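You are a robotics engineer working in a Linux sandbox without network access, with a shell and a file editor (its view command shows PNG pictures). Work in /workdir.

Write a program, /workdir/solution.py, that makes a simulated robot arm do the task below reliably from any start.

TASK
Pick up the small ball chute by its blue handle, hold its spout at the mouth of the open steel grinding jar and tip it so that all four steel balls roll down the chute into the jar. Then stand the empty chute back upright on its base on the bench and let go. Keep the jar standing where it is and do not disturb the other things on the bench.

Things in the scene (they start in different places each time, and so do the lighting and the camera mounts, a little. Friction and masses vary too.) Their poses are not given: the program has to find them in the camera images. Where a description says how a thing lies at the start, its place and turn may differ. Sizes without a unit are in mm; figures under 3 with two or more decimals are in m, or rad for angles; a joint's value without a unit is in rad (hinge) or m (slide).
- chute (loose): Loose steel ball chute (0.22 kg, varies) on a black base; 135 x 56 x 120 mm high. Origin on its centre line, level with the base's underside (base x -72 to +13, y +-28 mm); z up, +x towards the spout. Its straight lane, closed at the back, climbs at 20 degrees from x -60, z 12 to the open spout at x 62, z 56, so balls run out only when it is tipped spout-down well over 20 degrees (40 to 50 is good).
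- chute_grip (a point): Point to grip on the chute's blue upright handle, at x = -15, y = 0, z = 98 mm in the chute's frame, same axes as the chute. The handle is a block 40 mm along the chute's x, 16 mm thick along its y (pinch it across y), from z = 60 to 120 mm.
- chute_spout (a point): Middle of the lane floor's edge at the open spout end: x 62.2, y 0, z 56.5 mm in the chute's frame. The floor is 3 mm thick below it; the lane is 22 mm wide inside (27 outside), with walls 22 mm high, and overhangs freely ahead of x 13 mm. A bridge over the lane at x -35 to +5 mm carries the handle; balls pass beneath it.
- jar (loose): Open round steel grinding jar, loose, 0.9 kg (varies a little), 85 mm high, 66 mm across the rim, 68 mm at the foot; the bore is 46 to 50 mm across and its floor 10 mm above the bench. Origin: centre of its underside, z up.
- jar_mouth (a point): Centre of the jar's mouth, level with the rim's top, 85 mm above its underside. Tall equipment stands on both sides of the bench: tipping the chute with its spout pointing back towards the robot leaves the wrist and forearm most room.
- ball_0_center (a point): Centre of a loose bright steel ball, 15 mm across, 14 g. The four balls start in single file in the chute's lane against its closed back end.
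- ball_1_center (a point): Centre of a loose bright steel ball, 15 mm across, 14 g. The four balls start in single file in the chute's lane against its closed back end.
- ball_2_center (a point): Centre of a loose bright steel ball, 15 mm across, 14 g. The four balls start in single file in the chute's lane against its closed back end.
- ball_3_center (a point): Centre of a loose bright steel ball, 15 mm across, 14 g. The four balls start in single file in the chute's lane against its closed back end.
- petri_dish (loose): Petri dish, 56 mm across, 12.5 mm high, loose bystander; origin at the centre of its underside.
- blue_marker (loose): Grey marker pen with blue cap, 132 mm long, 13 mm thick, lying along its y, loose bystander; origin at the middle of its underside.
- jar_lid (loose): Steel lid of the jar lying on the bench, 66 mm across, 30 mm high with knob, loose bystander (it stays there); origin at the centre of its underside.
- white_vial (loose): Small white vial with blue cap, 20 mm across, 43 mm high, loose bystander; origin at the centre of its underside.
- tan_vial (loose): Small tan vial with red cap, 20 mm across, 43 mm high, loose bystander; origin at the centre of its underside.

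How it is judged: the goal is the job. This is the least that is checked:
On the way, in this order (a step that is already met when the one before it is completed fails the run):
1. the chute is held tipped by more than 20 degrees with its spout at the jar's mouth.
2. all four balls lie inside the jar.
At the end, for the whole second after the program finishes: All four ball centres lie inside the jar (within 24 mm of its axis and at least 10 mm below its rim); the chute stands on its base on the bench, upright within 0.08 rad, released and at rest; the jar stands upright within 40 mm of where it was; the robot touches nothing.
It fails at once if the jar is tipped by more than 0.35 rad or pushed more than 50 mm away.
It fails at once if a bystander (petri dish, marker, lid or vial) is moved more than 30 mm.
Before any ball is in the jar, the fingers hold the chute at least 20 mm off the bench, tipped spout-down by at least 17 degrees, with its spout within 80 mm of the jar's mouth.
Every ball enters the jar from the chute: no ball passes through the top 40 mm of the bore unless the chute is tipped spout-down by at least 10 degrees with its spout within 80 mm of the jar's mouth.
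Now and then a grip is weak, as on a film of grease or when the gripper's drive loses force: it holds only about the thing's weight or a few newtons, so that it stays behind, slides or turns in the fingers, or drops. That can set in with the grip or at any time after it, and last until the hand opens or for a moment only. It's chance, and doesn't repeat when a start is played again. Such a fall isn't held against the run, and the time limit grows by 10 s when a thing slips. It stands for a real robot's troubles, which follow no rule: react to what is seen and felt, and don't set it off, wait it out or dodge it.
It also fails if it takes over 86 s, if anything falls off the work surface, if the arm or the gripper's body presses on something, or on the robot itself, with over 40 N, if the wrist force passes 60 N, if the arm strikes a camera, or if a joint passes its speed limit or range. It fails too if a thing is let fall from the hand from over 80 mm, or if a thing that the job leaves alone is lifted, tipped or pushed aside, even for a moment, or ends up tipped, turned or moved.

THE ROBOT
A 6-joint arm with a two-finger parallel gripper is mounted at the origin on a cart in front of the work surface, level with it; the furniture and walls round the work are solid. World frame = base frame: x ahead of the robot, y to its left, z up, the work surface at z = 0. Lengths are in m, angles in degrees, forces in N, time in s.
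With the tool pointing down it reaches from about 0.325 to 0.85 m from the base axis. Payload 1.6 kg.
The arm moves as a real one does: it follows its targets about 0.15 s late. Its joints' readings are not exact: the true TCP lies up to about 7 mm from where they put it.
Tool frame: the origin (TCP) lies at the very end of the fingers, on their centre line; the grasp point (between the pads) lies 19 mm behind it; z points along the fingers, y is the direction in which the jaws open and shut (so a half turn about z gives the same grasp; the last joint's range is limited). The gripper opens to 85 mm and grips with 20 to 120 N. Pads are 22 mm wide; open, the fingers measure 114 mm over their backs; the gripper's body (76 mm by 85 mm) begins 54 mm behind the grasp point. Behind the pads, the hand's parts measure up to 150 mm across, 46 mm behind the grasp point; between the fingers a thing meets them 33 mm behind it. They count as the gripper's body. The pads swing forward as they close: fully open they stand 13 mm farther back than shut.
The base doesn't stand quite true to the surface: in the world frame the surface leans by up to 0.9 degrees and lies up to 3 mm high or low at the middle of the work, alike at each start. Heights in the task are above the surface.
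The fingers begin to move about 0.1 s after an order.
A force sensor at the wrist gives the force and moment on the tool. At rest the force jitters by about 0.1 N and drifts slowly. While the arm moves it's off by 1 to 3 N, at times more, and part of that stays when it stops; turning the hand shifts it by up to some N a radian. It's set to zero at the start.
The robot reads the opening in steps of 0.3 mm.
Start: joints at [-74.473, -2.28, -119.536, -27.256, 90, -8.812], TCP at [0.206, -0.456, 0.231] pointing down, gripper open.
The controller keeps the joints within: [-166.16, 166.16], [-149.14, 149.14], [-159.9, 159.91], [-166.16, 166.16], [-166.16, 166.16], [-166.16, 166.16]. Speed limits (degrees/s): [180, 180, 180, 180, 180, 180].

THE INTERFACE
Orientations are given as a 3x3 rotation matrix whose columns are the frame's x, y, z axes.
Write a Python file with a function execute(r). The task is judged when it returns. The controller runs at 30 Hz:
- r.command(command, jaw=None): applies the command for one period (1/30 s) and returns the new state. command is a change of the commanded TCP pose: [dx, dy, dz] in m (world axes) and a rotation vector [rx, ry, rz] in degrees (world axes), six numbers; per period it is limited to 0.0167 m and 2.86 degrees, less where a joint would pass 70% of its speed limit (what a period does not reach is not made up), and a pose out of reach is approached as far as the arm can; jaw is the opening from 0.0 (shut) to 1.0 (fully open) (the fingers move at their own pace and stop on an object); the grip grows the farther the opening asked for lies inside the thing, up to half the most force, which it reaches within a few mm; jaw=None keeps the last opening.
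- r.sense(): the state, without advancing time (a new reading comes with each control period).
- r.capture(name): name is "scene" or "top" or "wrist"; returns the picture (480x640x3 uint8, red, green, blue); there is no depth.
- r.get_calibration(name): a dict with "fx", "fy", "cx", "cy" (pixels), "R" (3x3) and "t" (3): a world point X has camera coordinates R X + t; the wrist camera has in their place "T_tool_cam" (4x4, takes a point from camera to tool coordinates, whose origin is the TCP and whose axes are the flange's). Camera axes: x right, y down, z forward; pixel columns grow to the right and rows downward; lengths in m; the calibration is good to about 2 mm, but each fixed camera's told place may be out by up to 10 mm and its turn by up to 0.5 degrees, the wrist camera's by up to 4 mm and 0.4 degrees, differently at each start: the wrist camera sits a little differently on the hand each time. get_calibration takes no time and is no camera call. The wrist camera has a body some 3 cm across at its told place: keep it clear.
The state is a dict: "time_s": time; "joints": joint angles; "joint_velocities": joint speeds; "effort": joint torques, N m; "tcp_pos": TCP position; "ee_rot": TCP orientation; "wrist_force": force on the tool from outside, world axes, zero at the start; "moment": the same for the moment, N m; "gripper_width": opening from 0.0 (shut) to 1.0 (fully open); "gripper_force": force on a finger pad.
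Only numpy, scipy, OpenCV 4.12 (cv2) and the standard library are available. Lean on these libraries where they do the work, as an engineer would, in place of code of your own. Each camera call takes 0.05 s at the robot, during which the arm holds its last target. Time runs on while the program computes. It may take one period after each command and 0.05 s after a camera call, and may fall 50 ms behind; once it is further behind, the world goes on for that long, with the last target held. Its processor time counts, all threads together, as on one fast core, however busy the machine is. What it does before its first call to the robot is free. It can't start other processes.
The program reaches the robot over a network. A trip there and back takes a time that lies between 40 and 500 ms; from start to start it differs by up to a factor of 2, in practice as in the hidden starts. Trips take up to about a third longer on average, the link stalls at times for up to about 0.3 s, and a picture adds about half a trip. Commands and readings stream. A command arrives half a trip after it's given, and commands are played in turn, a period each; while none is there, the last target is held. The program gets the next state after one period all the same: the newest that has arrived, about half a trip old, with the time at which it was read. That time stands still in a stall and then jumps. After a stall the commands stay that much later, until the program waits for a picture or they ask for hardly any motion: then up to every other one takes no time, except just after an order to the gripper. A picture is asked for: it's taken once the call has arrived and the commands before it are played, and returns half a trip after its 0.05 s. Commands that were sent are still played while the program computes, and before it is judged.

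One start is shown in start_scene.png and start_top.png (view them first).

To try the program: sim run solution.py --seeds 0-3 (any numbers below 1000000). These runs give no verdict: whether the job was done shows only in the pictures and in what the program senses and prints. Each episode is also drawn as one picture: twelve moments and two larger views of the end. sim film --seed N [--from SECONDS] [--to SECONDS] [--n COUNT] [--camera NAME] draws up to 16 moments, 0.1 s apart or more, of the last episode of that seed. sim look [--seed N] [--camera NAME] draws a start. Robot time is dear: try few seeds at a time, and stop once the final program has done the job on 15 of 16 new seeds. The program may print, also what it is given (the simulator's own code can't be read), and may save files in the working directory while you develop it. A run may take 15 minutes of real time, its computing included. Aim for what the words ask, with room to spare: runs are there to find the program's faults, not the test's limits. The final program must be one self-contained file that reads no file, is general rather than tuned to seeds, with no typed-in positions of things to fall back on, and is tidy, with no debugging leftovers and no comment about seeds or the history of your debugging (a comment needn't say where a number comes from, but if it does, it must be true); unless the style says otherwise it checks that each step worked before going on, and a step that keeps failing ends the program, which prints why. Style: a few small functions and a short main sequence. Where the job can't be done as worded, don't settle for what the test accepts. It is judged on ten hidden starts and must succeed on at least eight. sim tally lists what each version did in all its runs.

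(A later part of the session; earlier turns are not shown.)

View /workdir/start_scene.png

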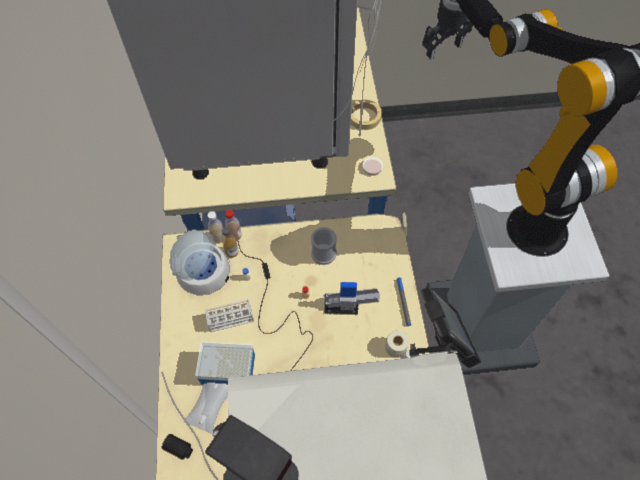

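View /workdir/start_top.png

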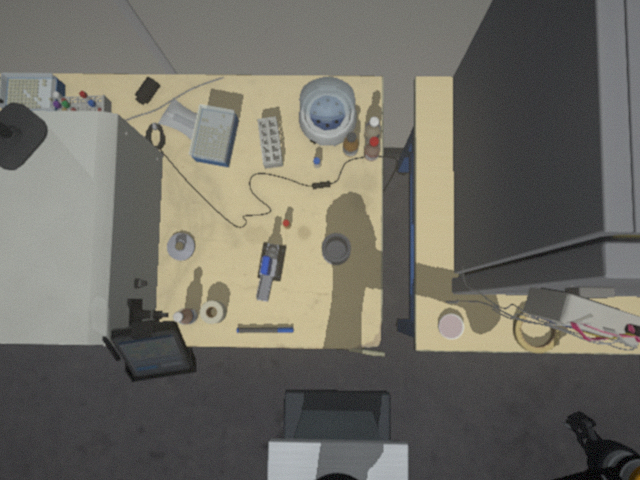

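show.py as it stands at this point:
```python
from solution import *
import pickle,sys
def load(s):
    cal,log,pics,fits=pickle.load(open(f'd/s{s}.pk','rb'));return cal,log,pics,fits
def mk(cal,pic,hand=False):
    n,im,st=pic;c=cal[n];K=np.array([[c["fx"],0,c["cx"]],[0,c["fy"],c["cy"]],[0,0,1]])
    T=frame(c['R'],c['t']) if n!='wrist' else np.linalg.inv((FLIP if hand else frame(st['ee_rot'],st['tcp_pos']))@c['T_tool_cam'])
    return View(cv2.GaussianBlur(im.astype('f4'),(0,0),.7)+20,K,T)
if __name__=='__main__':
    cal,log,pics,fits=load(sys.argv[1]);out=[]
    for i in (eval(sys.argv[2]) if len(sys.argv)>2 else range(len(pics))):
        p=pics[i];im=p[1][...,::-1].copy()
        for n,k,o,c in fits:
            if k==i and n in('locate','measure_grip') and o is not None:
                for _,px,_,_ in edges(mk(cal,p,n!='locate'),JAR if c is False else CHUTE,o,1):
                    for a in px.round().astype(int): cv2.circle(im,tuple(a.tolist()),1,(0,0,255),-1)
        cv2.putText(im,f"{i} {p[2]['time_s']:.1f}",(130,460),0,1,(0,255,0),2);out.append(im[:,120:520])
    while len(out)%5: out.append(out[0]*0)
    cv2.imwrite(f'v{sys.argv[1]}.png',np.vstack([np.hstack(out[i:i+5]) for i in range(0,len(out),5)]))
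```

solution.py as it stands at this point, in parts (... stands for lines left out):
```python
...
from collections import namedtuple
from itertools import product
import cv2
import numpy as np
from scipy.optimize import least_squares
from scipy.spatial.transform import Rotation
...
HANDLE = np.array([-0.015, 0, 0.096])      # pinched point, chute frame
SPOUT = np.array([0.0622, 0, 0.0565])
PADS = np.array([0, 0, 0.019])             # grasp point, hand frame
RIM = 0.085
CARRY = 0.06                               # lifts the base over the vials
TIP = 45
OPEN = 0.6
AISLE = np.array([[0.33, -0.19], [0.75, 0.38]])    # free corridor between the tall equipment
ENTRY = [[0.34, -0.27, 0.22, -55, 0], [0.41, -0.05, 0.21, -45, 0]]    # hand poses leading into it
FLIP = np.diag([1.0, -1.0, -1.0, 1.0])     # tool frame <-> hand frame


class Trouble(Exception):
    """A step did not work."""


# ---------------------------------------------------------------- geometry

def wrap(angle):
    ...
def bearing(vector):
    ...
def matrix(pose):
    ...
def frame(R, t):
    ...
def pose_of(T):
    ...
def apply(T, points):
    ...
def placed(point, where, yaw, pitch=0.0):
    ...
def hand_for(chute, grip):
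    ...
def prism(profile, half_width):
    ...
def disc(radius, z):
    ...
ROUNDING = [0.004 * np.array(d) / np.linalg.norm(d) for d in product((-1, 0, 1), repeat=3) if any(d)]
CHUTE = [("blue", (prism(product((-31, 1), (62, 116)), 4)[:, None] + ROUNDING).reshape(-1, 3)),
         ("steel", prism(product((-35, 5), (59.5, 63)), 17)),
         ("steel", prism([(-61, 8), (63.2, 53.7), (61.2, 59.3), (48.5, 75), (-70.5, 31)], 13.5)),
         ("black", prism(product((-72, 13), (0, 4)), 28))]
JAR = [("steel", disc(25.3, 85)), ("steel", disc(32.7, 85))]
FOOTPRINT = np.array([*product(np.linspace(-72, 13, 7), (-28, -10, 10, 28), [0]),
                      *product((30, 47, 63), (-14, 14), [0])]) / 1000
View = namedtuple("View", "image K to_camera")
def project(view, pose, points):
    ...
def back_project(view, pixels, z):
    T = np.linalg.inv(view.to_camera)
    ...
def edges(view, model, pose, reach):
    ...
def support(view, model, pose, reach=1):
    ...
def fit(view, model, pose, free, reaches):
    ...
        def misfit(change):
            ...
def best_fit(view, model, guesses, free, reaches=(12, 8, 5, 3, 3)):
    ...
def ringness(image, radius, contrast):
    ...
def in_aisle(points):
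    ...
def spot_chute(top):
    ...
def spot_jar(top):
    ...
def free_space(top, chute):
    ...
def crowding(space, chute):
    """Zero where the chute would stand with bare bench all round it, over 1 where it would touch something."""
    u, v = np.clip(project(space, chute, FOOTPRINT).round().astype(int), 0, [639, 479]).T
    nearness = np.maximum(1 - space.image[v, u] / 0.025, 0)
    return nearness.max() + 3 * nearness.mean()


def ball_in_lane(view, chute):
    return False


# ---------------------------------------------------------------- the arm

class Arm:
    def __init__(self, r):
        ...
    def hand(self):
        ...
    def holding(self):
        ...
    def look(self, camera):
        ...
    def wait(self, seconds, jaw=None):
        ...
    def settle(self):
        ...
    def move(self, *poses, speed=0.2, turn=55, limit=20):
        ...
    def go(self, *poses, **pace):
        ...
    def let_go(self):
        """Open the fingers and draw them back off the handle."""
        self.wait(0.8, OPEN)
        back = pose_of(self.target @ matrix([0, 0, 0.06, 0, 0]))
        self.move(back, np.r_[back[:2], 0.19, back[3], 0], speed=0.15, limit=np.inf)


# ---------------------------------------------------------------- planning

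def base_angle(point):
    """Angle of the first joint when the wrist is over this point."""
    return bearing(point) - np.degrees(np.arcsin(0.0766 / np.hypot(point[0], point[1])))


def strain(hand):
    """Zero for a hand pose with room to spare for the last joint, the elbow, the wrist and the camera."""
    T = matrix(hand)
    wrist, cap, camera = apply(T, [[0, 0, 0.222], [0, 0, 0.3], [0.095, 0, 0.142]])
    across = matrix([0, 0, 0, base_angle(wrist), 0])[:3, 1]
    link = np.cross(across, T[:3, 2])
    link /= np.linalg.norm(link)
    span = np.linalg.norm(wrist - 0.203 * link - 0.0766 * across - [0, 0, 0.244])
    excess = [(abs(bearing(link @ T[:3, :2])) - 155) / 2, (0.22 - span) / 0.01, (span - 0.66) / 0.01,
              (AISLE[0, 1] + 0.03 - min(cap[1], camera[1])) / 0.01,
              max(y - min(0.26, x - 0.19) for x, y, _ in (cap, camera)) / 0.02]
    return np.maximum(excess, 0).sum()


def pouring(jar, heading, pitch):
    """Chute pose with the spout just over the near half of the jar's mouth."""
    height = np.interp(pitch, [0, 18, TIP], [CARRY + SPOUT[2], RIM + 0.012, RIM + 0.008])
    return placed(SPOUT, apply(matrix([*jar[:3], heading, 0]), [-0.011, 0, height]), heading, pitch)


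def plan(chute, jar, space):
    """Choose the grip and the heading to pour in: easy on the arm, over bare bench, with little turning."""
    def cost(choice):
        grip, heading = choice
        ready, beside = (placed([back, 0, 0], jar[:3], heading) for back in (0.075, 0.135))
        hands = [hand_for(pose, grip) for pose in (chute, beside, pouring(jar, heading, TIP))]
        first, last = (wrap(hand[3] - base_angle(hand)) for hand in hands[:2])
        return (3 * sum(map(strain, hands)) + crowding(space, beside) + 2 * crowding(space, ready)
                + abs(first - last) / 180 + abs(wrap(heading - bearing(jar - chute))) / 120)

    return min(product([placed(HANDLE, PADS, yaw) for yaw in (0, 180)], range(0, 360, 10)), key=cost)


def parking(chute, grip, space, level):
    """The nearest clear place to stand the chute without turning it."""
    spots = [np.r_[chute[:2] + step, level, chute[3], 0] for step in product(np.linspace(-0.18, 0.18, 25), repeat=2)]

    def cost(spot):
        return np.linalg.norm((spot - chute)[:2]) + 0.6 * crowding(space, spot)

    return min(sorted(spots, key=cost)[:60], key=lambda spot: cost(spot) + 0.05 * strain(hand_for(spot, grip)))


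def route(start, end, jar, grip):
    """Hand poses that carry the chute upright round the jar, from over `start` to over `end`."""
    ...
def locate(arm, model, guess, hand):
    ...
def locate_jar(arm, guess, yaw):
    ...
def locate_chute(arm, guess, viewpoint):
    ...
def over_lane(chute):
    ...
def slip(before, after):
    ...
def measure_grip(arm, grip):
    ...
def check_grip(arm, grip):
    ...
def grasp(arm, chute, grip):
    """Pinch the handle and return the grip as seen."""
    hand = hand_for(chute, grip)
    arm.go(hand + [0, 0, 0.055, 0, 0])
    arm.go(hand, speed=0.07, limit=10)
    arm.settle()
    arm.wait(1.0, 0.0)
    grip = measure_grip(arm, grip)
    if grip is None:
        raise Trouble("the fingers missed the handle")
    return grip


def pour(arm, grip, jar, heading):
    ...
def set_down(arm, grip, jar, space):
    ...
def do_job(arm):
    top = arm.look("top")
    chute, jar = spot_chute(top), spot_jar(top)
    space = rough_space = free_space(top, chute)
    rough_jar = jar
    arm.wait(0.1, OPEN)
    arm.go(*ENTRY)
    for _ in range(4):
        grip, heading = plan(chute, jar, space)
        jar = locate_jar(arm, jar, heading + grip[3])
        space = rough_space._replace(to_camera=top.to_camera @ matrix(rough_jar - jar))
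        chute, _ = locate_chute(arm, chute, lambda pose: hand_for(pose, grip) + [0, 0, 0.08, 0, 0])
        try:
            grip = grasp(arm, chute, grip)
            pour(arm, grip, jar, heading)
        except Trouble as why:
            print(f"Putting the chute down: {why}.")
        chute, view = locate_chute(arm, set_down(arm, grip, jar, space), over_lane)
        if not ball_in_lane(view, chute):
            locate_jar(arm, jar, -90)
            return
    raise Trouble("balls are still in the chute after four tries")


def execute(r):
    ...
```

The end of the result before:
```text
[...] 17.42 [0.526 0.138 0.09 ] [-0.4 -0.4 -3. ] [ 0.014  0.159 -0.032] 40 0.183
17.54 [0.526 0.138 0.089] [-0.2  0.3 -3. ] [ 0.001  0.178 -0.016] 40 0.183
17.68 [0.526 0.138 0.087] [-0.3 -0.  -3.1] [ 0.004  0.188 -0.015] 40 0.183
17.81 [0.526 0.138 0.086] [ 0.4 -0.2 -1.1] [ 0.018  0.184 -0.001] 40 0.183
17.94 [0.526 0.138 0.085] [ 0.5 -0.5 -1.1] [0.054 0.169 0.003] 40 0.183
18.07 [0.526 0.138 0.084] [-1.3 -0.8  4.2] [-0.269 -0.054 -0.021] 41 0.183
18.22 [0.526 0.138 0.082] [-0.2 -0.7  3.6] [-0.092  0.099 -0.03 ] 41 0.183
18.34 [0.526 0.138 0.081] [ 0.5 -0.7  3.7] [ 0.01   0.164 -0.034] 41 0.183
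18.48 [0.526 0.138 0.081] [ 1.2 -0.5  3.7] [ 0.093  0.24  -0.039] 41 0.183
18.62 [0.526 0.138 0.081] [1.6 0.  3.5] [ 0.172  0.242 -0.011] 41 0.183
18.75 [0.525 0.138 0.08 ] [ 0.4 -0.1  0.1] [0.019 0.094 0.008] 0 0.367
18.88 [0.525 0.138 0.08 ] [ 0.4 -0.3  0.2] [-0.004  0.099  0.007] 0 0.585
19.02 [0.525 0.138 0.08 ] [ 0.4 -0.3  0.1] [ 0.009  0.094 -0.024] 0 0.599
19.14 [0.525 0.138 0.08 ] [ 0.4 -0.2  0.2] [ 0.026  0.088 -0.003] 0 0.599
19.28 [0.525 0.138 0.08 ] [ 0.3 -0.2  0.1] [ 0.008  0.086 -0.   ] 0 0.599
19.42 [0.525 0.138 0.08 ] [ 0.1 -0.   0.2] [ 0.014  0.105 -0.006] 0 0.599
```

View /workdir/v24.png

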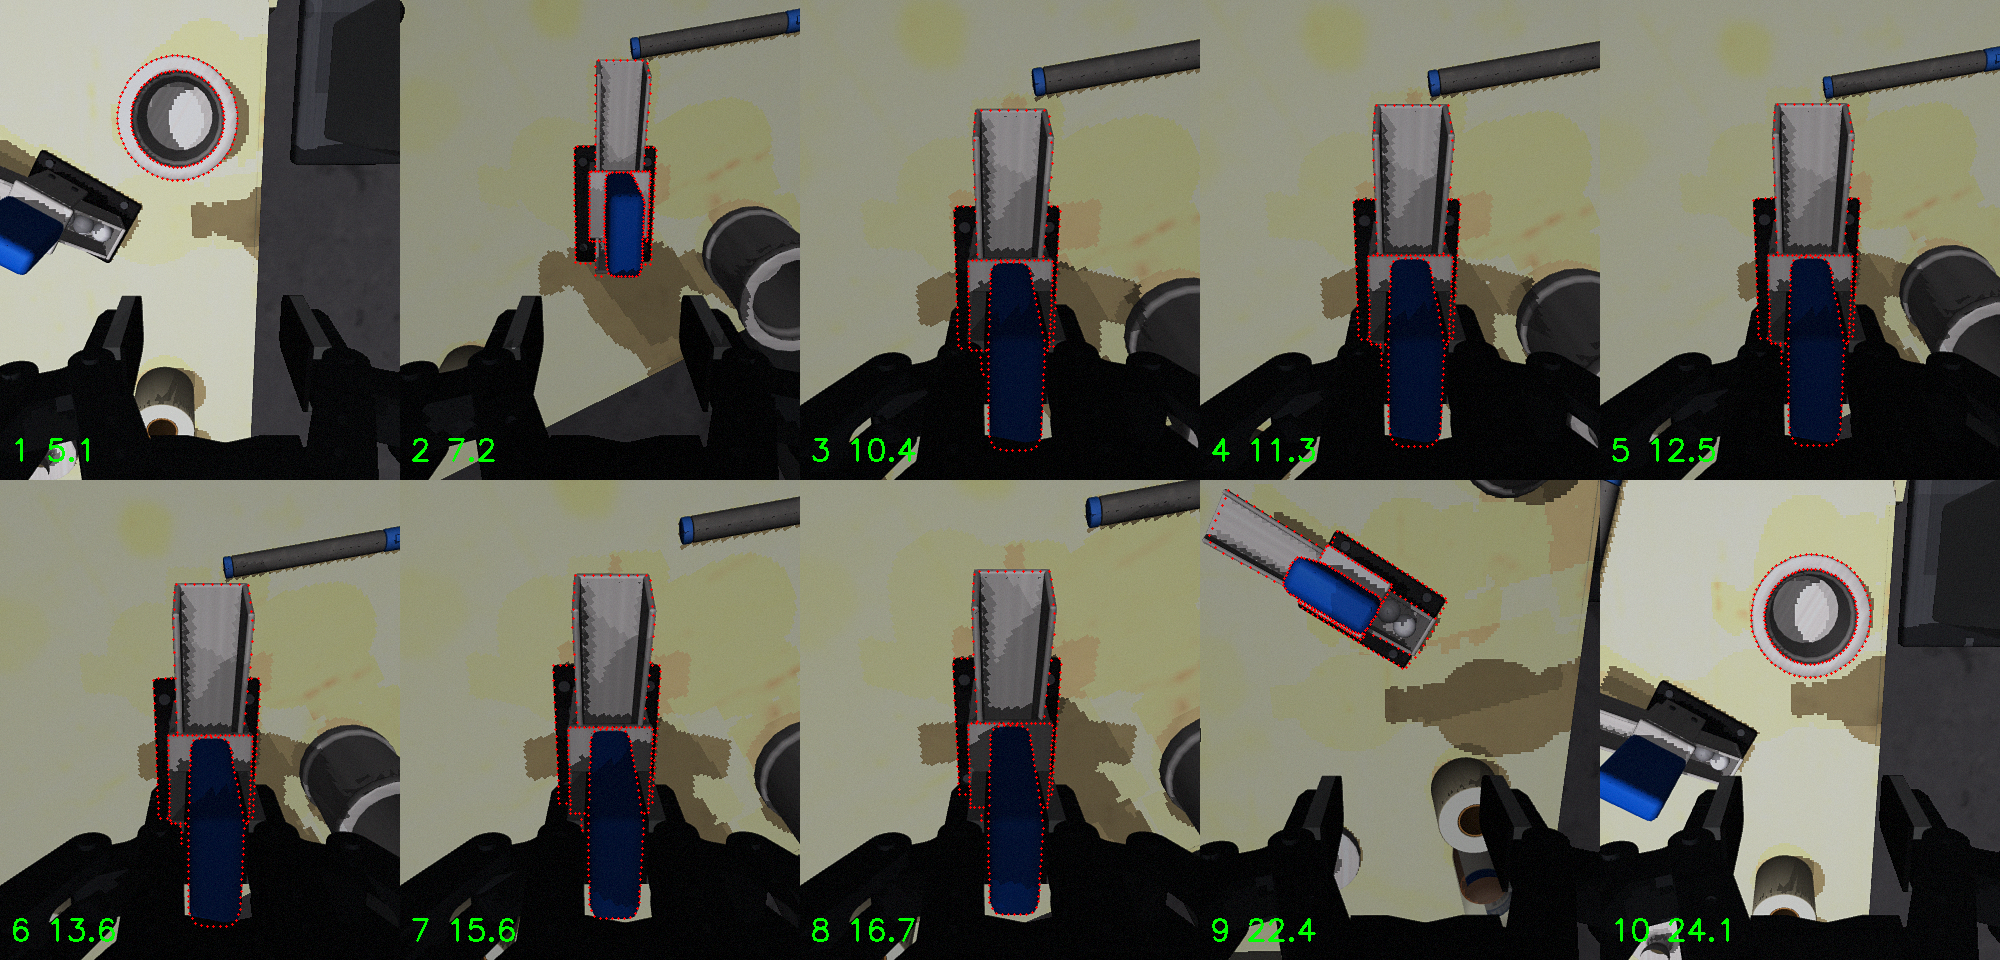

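```bash
cd /workdir; python3 - <<'E'
from show import *
cal,log,pics=pickle.load(open('d/p1.pk','rb'))
def crop(im,x,y,k=6):
    c=cv2.resize((255*(im[y:y+140,x:x+140,::-1]/255)**.55).astype('u1'),None,fx=k,fy=k,interpolation=cv2.INTER_CUBIC)
    for i in range(0,140,20):
        cv2.putText(c,str(x+i),(i*k,12),0,.45,(0,0,255));cv2.putText(c,str(y+i),(0,i*k+12),0,.45,(255,0,0))
        for j in range(0,140,20): cv2.circle(c,(i*k+3,j*k+3),2,(0,255,0),-1)
    return c
cv2.imwrite('m.png',np.hstack([crop(pics[0][1],70,260),crop(pics[1][1],370,260)]))
cv2.imwrite('m2.png',cv2.resize(np.hstack([pics[0][1],pics[1][1]])[...,::-1],None,fx=1.5,fy=1.5))
E
```

View /workdir/m.png

View /workdir/m2.png

View /workdir/pics/part_0_34.png

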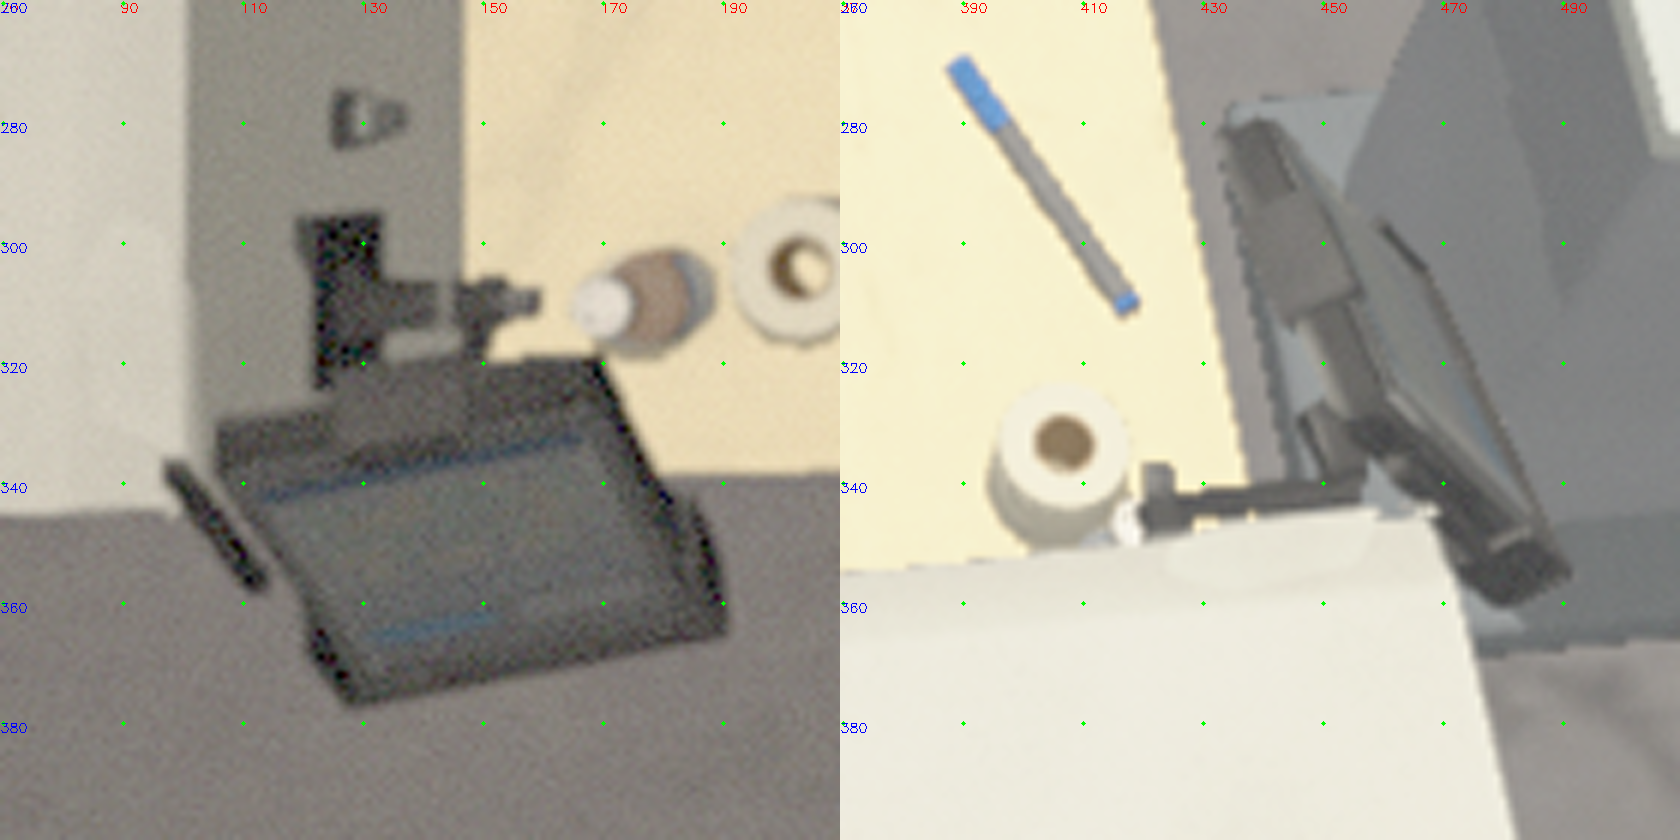

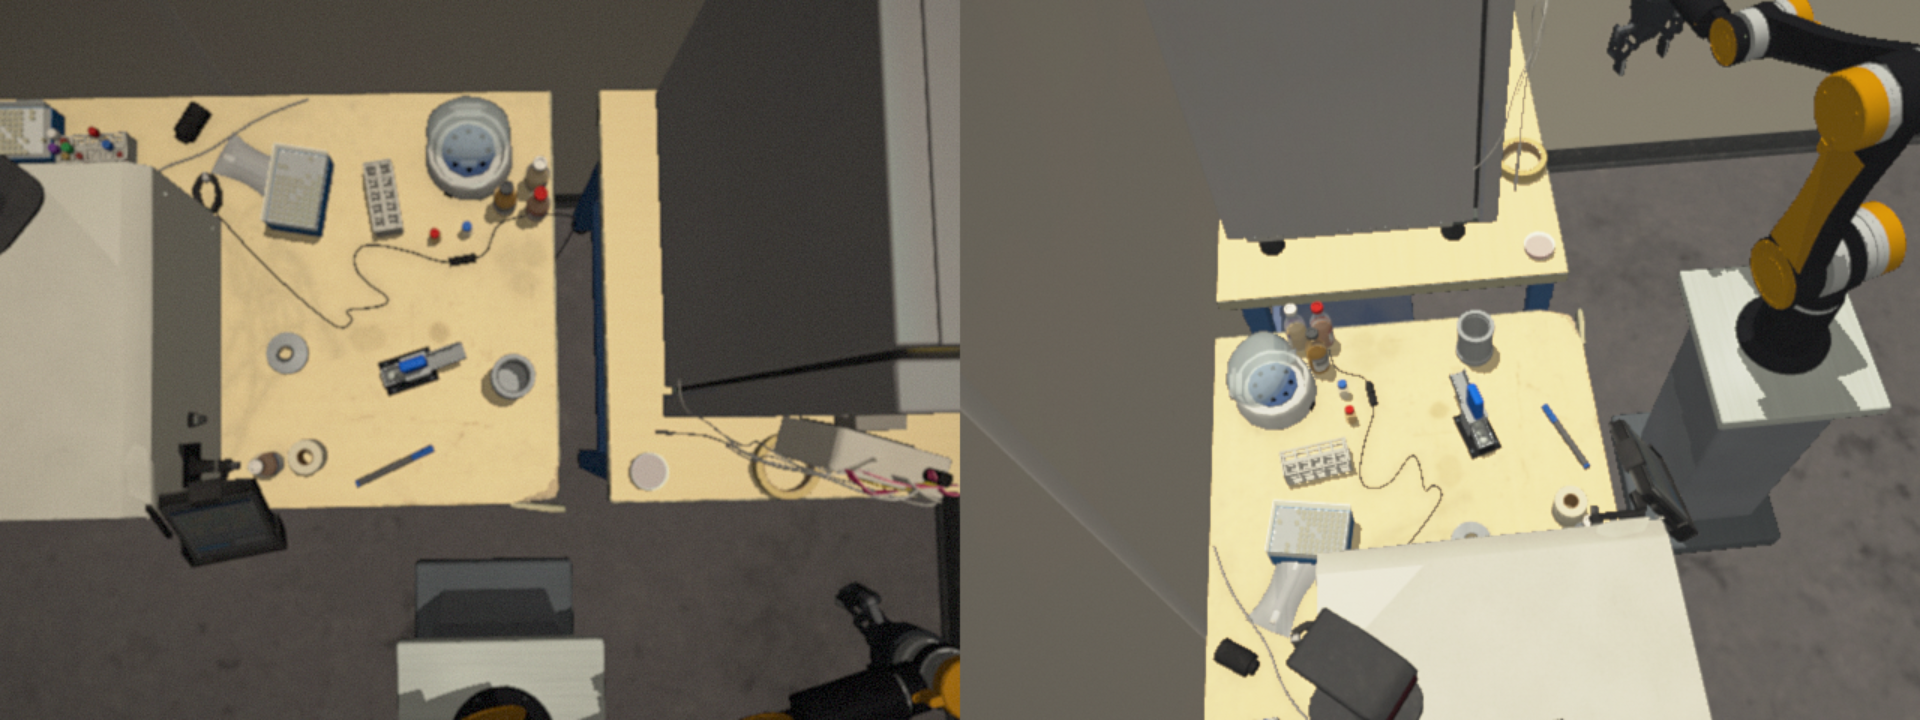

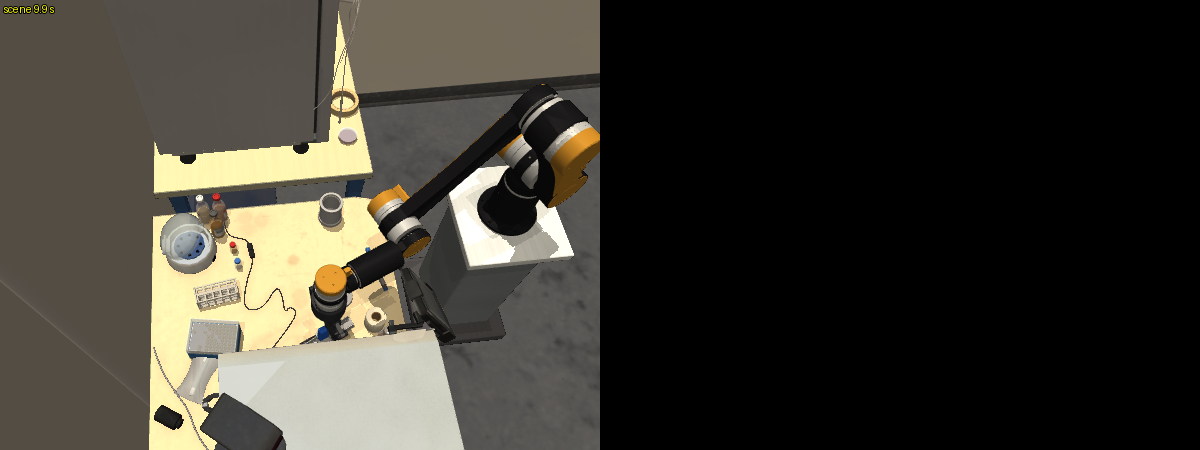

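```bash
cd /workdir; python3 - <<'E'
from show import *
np.set_printoptions(precision=3,suppress=True)
cal,log,pics=pickle.load(open('d/p1.pk','rb'))
P=[v.K@v.to_camera[:3] for v in (mk(cal,pics[0]),mk(cal,pics[1]))]
def tri(a,b):
    x=cv2.triangulatePoints(*P,np.array(a,float)[:,None],np.array(b,float)[:,None])[:,0];return x[:3]/x[3]
off=np.array([.557,-.029,.088])-tri((341.5,250.5),(343.7,216.5));print(off)
for n,a,b in [('tab top right',(169,320),(436,280)),('tab top left',(106,331),(455,331)),('tab bot left',(128,376),(490,357)),('tab bot right',(190,364),(468,306)),('bracket',(159,309),(422,337)),('mach far top',(101,112),(237,372)),('mach near top',(100,344),(467,345)),('right mach foot',(443,276),(358,146)),('roll',(203,304),(407,333)),('bottle',(169,311),(418,347))]: print(n,tri(a,b)+off)
E
```

```text
[ 0.003 -0.015  0.001]
tab top right [0.424 0.287 0.345]
tab top left [0.409 0.394 0.351]
tab bot left [0.31  0.403 0.202]
tab bot right [0.328 0.284 0.189]
bracket [0.439 0.345 0.194]
mach far top [0.809 0.419 0.315]
mach near top [0.385 0.414 0.325]
right mach foot [ 0.494 -0.252  0.085]
roll [0.444 0.283 0.056]
bottle [0.435 0.342 0.123]
```

```bash
cd /workdir; python3 - <<'E'
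s=open('solution.py').read()
def sub(a,b,new):
    global s
    i=s.index(a);j=s.index(b,i);s=s[:i]+new+s[j:]
def rep(a,b):
    global s
    assert a in s,a
    s=s.replace(a,b)
sub('HANDLE = ','class Trouble','''HANDLE = np.array([-0.015, 0, 0.097])      # pinched point, chute frame
SPOUT = np.array([0.0622, 0, 0.0565])
LAST_BALL = np.array([-0.0555, 0, 0.0216])
PADS = np.array([0, 0, 0.019])             # grasp point, hand frame
RIM = 0.085
CARRY = 0.068                              # lifts the base over the low things on the bench
TIP = 45
OPEN = 0.6
FLIP = np.diag([1.0, -1.0, -1.0, 1.0])     # tool frame <-> hand frame

# The fixed workcell: the aisle between the tall equipment, hand poses leading into it, and keep-out boxes.
AISLE = np.array([[0.33, -0.19], [0.75, 0.40]])
ENTRY = [[0.34, -0.27, 0.22, -55, 0], [0.41, -0.05, 0.21, -45, 0]]
KEEP_OUT = np.array([[[0.35, 0.41, 0], [0.85, 1, 0.33]],       # left machine
                     [[0.30, 0.28, 0.17], [0.43, 1, 0.35]],    # its tablet
                     [[0.38, 0.32, 0], [0.46, 1, 0.21]],       # the tablet's bracket
                     [[0.45, -1, 0], [1.1, -0.24, 1]]])        # right machine
# Spheres (x, y, z, radius) round the knuckles, the gripper's body, the camera and the wrist, hand frame.
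HAND = np.array([[0, -0.04, 0.065, 0.03], [0, 0.04, 0.065, 0.03], [0, 0, 0.12, 0.048],
                 [0.079, 0.008, 0.142, 0.022], [0, 0, 0.2, 0.045], [0, 0, 0.26, 0.05]])


''')
sub('def ball_in_lane','# ----','''def count_balls(view, pose, centre, spread):
    """How many balls are seen within `spread` of a point in a thing's frame."""
    scale = view.K[0, 0] / apply(view.to_camera @ matrix(pose), centre)[2]
    u, v = project(view, pose, [centre])[0]
    patch = cv2.warpAffine(view.image, np.array([[1, 0, 60 - round(u)], [0, 1, 60 - round(v)]], float), (121, 121),
                           borderMode=cv2.BORDER_REPLICATE)
    score = ringness(patch, 0.0073 * scale, 0.03)
    score *= cv2.circle(np.zeros_like(score), (60, 60), round(spread * scale), 1, -1)
    count = 0
    while score.max() > 0.45:
        cv2.circle(score, cv2.minMaxLoc(score)[3], round(0.009 * scale), 0, -1)
        count += 1
    return count


''')
sub('def strain','def pouring','''def strain(hand):
    """Zero for a hand pose with room to spare from the keep-out boxes and in the elbow and the last joint."""
    T = matrix(hand)
    wrist = apply(T, [0, 0, 0.222])
    across = matrix([0, 0, 0, base_angle(wrist), 0])[:3, 1]
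    link = np.cross(across, T[:3, 2])
    link /= np.linalg.norm(link)
    joint4 = wrist - 0.203 * link
    centres = np.vstack([apply(T, HAND[:, :3]), wrist - 0.1 * link, joint4, joint4 - 0.13 * across])[:, None]
    distances = np.linalg.norm(centres - np.clip(centres, KEEP_OUT[:, 0], KEEP_OUT[:, 1]), axis=2).min(axis=1)
    gap = (distances - np.r_[HAND[:, 3], 0.04, 0.045, 0.055]).min()
    span = np.linalg.norm(joint4 - 0.0766 * across - [0, 0, 0.244])
    joint6 = bearing(link @ T[:3, :2])
    excess = [(0.04 - gap) / 0.02, (abs(joint6) - 154) / 3, (0.22 - span) / 0.02, (span - 0.66) / 0.01]
    return (np.maximum(excess, 0) ** 2).sum()


def backed_off(hand, distance):
    return pose_of(matrix(hand) @ matrix([0, 0, distance, 0, 0]))


''')
sub('def plan(','def parking','''def plan(chute, jar, space):
    """Choose the grip and the heading to pour in: easy on the arm, over bare bench, with little turning."""
    def grasp_cost(grip):
        hand = hand_for(chute, grip)
        return 3 * max(strain(hand), strain(backed_off(hand, 0.07))) + abs(grip[4]) / 20

    def cost(choice):
        (picking, grip), heading = choice
        ready, beside = (placed([back, 0, 0], jar[:3], heading) for back in (0.075, 0.135))
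        hands = [hand_for(pose, grip) for pose in (chute, beside, pouring(jar, heading, TIP))]
        first, last = (wrap(hand[3] - base_angle(hand)) for hand in hands[:2])
        return (picking + 3 * sum(map(strain, hands[1:])) + crowding(space, beside) + 2 * crowding(space, ready)
                + abs(first - last) / 180 + abs(wrap(heading - bearing(jar - chute))) / 120)

    grips = [placed(HANDLE, PADS, yaw, lean) for yaw in (0, 180) for lean in (-24, -12, 0, 12, 24)]
    (_, grip), heading = min(product(zip(map(grasp_cost, grips), grips), range(0, 360, 10)), key=cost)
    return grip, heading


''')
rep('back = pose_of(self.target @ matrix([0, 0, 0.06, 0, 0]))','back = backed_off(pose_of(self.target), 0.06)')
rep('arm.go(hand + [0, 0, 0.055, 0, 0])','arm.go(backed_off(hand, 0.055))')
rep('hand_for(pose, grip) + [0, 0, 0.08, 0, 0]','backed_off(hand_for(pose, grip), 0.07)')
open('solution.py','w').write(s)
E
cat > t4.py <<'E'
from show import *
import glob,re
np.set_printoptions(precision=2,suppress=True,linewidth=170)
def peaks(view,pose,centre,spread,n,con,rad):
    scale = view.K[0, 0] / apply(view.to_camera @ matrix(pose), centre)[2]
    u, v = project(view, pose, [centre])[0]
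    patch = cv2.warpAffine(view.image, np.array([[1, 0, 60 - round(u)], [0, 1, 60 - round(v)]], float), (121, 121),borderMode=cv2.BORDER_REPLICATE)
    score = ringness(patch, rad * scale, con)
    score *= cv2.circle(np.zeros_like(score), (60, 60), round(spread * scale), 1, -1);o=[]
    for i in range(n): o.append(score.max());cv2.circle(score, cv2.minMaxLoc(score)[3], round(0.009 * scale), 0, -1)
    return np.array(o),patch
out=[]
for s in sys.argv[1].split(','):
    cal,log,pics,fits=load(s)
    for n,k,o,c in fits:
        if n=='locate' and o is not None:
            a=(mk(cal,pics[k]),o)+((LAST_BALL,.005,1) if c else ([0,0,.018],.018,5))
            p,im=peaks(*a,.03,.0073);print(s,k,p,peaks(*a,.06,.0073)[0],peaks(*a,.03,.0068)[0])
            im=cv2.resize(np.clip((im[20:100,20:100,::-1]-20)*1.5,0,255).astype('u1'),(200,200));cv2.putText(im,f'{s}/{k} {count_balls(*a[:4])}',(0,15),0,.6,(0,0,255),2);out.append(im)
while len(out)%8: out.append(out[0]*0)
cv2.imwrite('m.png',np.vstack([np.hstack(out[i:i+8]) for i in range(0,len(out),8)]))
E
python3 t4.py 10,20,21,22,24,25
cat > t5.py <<'E'
from show import *
import time
np.set_printoptions(precision=2,suppress=True,linewidth=170)
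cal,log,pics,fits=load(10);v=mk(cal,pics[0])
u=np.argwhere(np.ones((480,640)))[:,::-1];P=back_project(v,u,0).reshape(480,640,3)
sp=v._replace(image=np.maximum(0,np.minimum.reduce([P[...,0]-.35,P[...,1]+.10,.4-P[...,1],.7-P[...,0]])))
g=np.random.default_rng(0);n=0;bad=0;lean=[]
while n<250:
    c=np.array([g.uniform(.43,.64),g.uniform(.02,.33),0,g.uniform(0,360),0]);j=np.array([g.uniform(.41,.68),g.uniform(-.07,.12),0,0,0])
    F=apply(matrix(c),FOOTPRINT)
    if min(np.linalg.norm(F-j[:3],axis=1).min()-.05,np.linalg.norm(F-[.444,.283,0],axis=1).min()-.04,np.linalg.norm(F-[.435,.342,0],axis=1).min()-.035,.39-F[:,1].max())<0: continue
    n+=1;t=time.time();gr,h=plan(c,j,sp);t=time.time()-t;lean.append(gr[4])
    H=hand_for(c,gr);R=route(c,pouring(j,h,0),j,gr)
    st=np.array([strain(backed_off(H,.07)),strain(H),max(map(strain,R)),max(strain(hand_for(pouring(j,h,p),gr)) for p in (0,20,45)),strain(over_lane(c))])
    if st.max()>1.2: print(c,j[:2],gr[3:],h,st,round(t,2))
print(np.unique(lean,return_counts=True))
E
python3 t5.py
```

View /workdir/m.png

```text
10 1 [0.32 0.31 0.29 0.28 0.25] [0.28 0.27 0.27 0.24 0.22] [0.37 0.34 0.32 0.3  0.22]
10 2 [0.58] [0.55] [0.74]
10 17 [0.2] [0.19] [0.19]
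10 18 [0.73 0.73 0.72 0.72 0.26] [0.73 0.73 0.72 0.71 0.27] [0.82 0.78 0.74 0.74 0.3 ]
20 1 [0.26 0.26 0.25 0.23 0.23] [0.24 0.23 0.22 0.22 0.21] [0.27 0.25 0.25 0.25 0.24]
20 2 [0.67] [0.66] [0.71]
20 17 [0.34] [0.33] [0.31]
20 18 [0.47 0.45 0.43 0.41 0.25] [0.45 0.43 0.4  0.4  0.24] [0.5  0.5  0.47 0.41 0.29]
21 1 [0.37 0.35 0.33 0.33 0.29] [0.37 0.32 0.31 0.3  0.23] [0.36 0.35 0.34 0.33 0.26]
21 2 [0.24] [0.25] [0.19]
21 17 [0.31] [0.3] [0.34]
21 18 [0.84 0.74 0.69 0.65 0.37] [0.83 0.74 0.68 0.65 0.36] [0.85 0.79 0.78 0.69 0.33]
22 1 [0.44 0.35 0.34 0.31 0.3 ] [0.39 0.32 0.31 0.3  0.26] [0.44 0.38 0.31 0.3  0.29]
22 2 [0.6] [0.59] [0.74]
22 17 [0.45] [0.44] [0.41]
22 18 [0.7  0.66 0.66 0.64 0.35] [0.7  0.67 0.66 0.64 0.33] [0.74 0.73 0.72 0.72 0.4 ]
24 1 [0.39 0.32 0.29 0.26 0.23] [0.39 0.32 0.26 0.25 0.23] [0.41 0.33 0.32 0.27 0.19]
24 2 [0.24] [0.22] [0.13]
24 9 [0.61] [0.61] [0.77]
24 10 [0.39 0.38 0.36 0.3  0.24] [0.37 0.33 0.31 0.22 0.21] [0.42 0.41 0.36 0.27 0.23]
25 1 [0.32 0.29 0.28 0.27 0.22] [0.29 0.27 0.26 0.24 0.21] [0.33 0.31 0.29 0.26 0.21]
25 2 [0.14] [0.14] [0.19]
25 17 [0.38] [0.4] [0.41]
25 18 [0.71 0.68 0.64 0.6  0.34] [0.7  0.68 0.64 0.59 0.32] [0.72 0.71 0.69 0.67 0.35]
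[  0.46   0.16   0.   286.68   0.  ] [ 0.47 -0.06] [0. 0.] 230 [0.   0.   0.   0.   1.27] 0.13
[0.62 0.32 0.   5.29 0.  ] [0.64 0.12] [  0. -24.] 280 [1.31 1.02 1.02 0.   0.17] 0.13
[  0.52   0.27   0.   225.54   0.  ] [0.67 0.  ] [180.  12.] 320 [1.65 4.77 2.84 0.   0.54] 0.13
[ 0.58  0.31  0.   45.65  0.  ] [ 0.64 -0.06] [ 0. 24.] 350 [0.87 0.53 1.21 0.16 0.  ] 0.13
[ 0.56  0.32  0.   26.02  0.  ] [0.54 0.07] [ 0. 12.] 250 [6.1  7.74 7.74 0.   0.86] 0.13
[  0.58   0.3    0.   339.25   0.  ] [ 0.63 -0.05] [0. 0.] 0 [2.87 3.6  3.5  0.08 1.85] 0.13
[  0.6    0.3    0.   270.95   0.  ] [0.54 0.09] [  0. -24.] 260 [0.   0.   0.   0.   3.48] 0.13
[  0.56   0.13   0.   201.52   0.  ] [0.42 0.04] [180. -24.] 210 [0.   0.   0.   2.46 0.  ] 0.13
[  0.56   0.28   0.   103.24   0.  ] [0.55 0.1 ] [ 0. 12.] 50 [0.   0.   2.87 0.   0.  ] 0.13
[  0.54   0.29   0.   236.72   0.  ] [ 0.57 -0.06] [180. -24.] 210 [1.33 1.   1.   0.   0.91] 0.13
[  0.46   0.16   0.   280.97   0.  ] [0.6 0. ] [0. 0.] 270 [0.   0.   0.   0.   1.75] 0.13
[ 0.6   0.32  0.   12.88  0.  ] [ 0.63 -0.01] [  0. -24.] 50 [1.61 1.42 1.66 0.   0.56] 0.13
[  0.61   0.29   0.   341.02   0.  ] [0.59 0.  ] [  0. -12.] 350 [0.01 1.3  0.11 0.   0.28] 0.13
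[ 0.57  0.32  0.   23.1   0.  ] [ 0.62 -0.03] [0. 0.] 350 [4.47 5.77 4.89 0.04 0.44] 0.13
[  0.56   0.3    0.   191.64   0.  ] [0.54 0.07] [180.   0.] 260 [2.01 2.57 2.11 0.   0.  ] 0.13
[  0.55   0.29   0.   248.85   0.  ] [0.43 0.02] [180. -24.] 250 [0.3  0.58 0.65 0.28 1.8 ] 0.13
[  0.58   0.3    0.   290.58   0.  ] [0.45 0.1 ] [  0. -24.] 230 [0.   0.   0.   0.   2.16] 0.13
(array([-24., -12.,   0.,  12.,  24.]), array([  9,  24, 166,  37,  14]))
```

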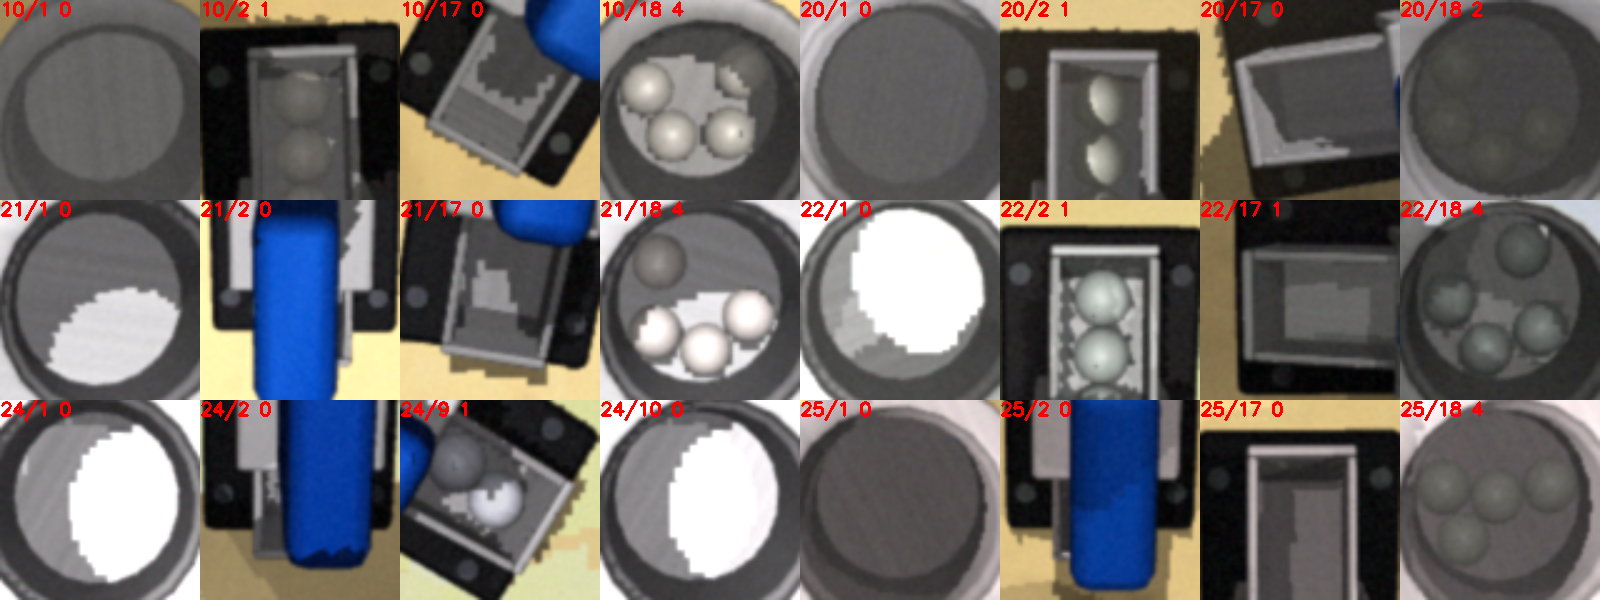

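```bash
cd /workdir; cat > t6.py <<'E'
from show import *
np.set_printoptions(precision=2,suppress=True,linewidth=170)
D=[]
for s,ks in {10:'1n 2p 17n 18p',20:'1n 2p 17n 18p',21:'1n 17n 18p',22:'1n 2p 17n 18p',24:'1n 9p 10n',25:'1n 17n 18p'}.items():
    cal,log,pics,fits=load(s);L={int(k[:-1]):k[-1] for k in ks.split()}
    for n,k,o,c in fits:
        if n=='locate' and k in L: D.append((mk(cal,pics[k]),o)+((LAST_BALL,.005) if c else ([0,0,.018],.018))+((1 if c else 4)*(L[k]=='p'),))
def run(sig,con,rad,w,inner):
  pos=[];neg=[]
  for view,pose,centre,spread,n in D:
    scale = view.K[0, 0] / apply(view.to_camera @ matrix(pose), centre)[2]
    u, v = project(view, pose, [centre])[0]
    patch = cv2.warpAffine(view.image, np.array([[1, 0, 60 - round(u)], [0, 1, 60 - round(v)]], float), (121, 121),borderMode=cv2.BORDER_REPLICATE)
    patch=cv2.GaussianBlur(patch,(0,0),sig)
    t=np.log(patch[...,1]/patch[...,2]);t=cv2.GaussianBlur(t,(0,0),.003*scale)-cv2.GaussianBlur(t,(0,0),.005*scale)
    score = ringness(patch, rad * scale, con)+np.clip(w*t,-.2,.2)+inner*ringness(patch,.0045*scale,con)
    score *= cv2.circle(np.zeros_like(score), (60, 60), round(spread * scale), 1, -1)
    for i in range(n+1): (pos if i<n else neg).append(score.max());cv2.circle(score, cv2.minMaxLoc(score)[3], round(0.011 * scale), 0, -1)
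  return np.sort(pos)[:4],np.sort(neg)[-4:]
R=[(a,*run(*a)) for a in product((.1,.7,1.1),(.01,.03),(.0063,.0068,.0072),(0,15,30),(0,.5))]
for r in sorted(R,key=lambda r:r[2][-1]/r[1][0])[:10]:print(r)
for r in sorted([r for r in R if r[0][3]==0],key=lambda r:r[2][-1]/r[1][0])[:4]:print(r)
E
python3 t6.py
```

```text
((0.7, 0.01, 0.0068, 15, 0.5), array([1.01, 1.05, 1.09, 1.09]), array([0.58, 0.59, 0.59, 0.6 ]))
((0.7, 0.01, 0.0072, 15, 0.5), array([0.96, 0.98, 0.99, 1.04]), array([0.56, 0.57, 0.58, 0.58]))
((0.7, 0.03, 0.0068, 15, 0.5), array([1.  , 1.04, 1.08, 1.09]), array([0.58, 0.59, 0.59, 0.61]))
((0.7, 0.03, 0.0072, 15, 0.5), array([0.96, 0.97, 0.99, 1.02]), array([0.56, 0.56, 0.58, 0.59]))
((0.7, 0.03, 0.0068, 30, 0.5), array([1.03, 1.04, 1.04, 1.09]), array([0.58, 0.59, 0.6 , 0.63]))
((0.7, 0.01, 0.0068, 30, 0.5), array([1.03, 1.04, 1.05, 1.09]), array([0.58, 0.59, 0.6 , 0.64]))
((0.7, 0.01, 0.0063, 15, 0.5), array([1.01, 1.07, 1.1 , 1.15]), array([0.59, 0.61, 0.62, 0.63]))
((0.7, 0.03, 0.0063, 15, 0.5), array([1.  , 1.07, 1.09, 1.15]), array([0.58, 0.61, 0.62, 0.63]))
((0.1, 0.01, 0.0072, 15, 0.5), array([0.78, 0.79, 0.8 , 0.84]), array([0.47, 0.48, 0.49, 0.5 ]))
((0.7, 0.01, 0.0063, 30, 0.5), array([1.01, 1.11, 1.12, 1.17]), array([0.58, 0.63, 0.64, 0.65]))
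((1.1, 0.01, 0.0072, 0, 0.5), array([0.93, 0.94, 0.95, 1.  ]), array([0.64, 0.65, 0.65, 0.65]))
((0.7, 0.01, 0.0068, 0, 0.5), array([0.84, 0.85, 0.89, 0.95]), array([0.59, 0.59, 0.6 , 0.6 ]))
((1.1, 0.03, 0.0072, 0, 0.5), array([0.91, 0.93, 0.94, 0.98]), array([0.62, 0.63, 0.63, 0.65]))
((0.7, 0.01, 0.0072, 0, 0.5), array([0.79, 0.81, 0.84, 0.89]), array([0.55, 0.57, 0.57, 0.58]))
```

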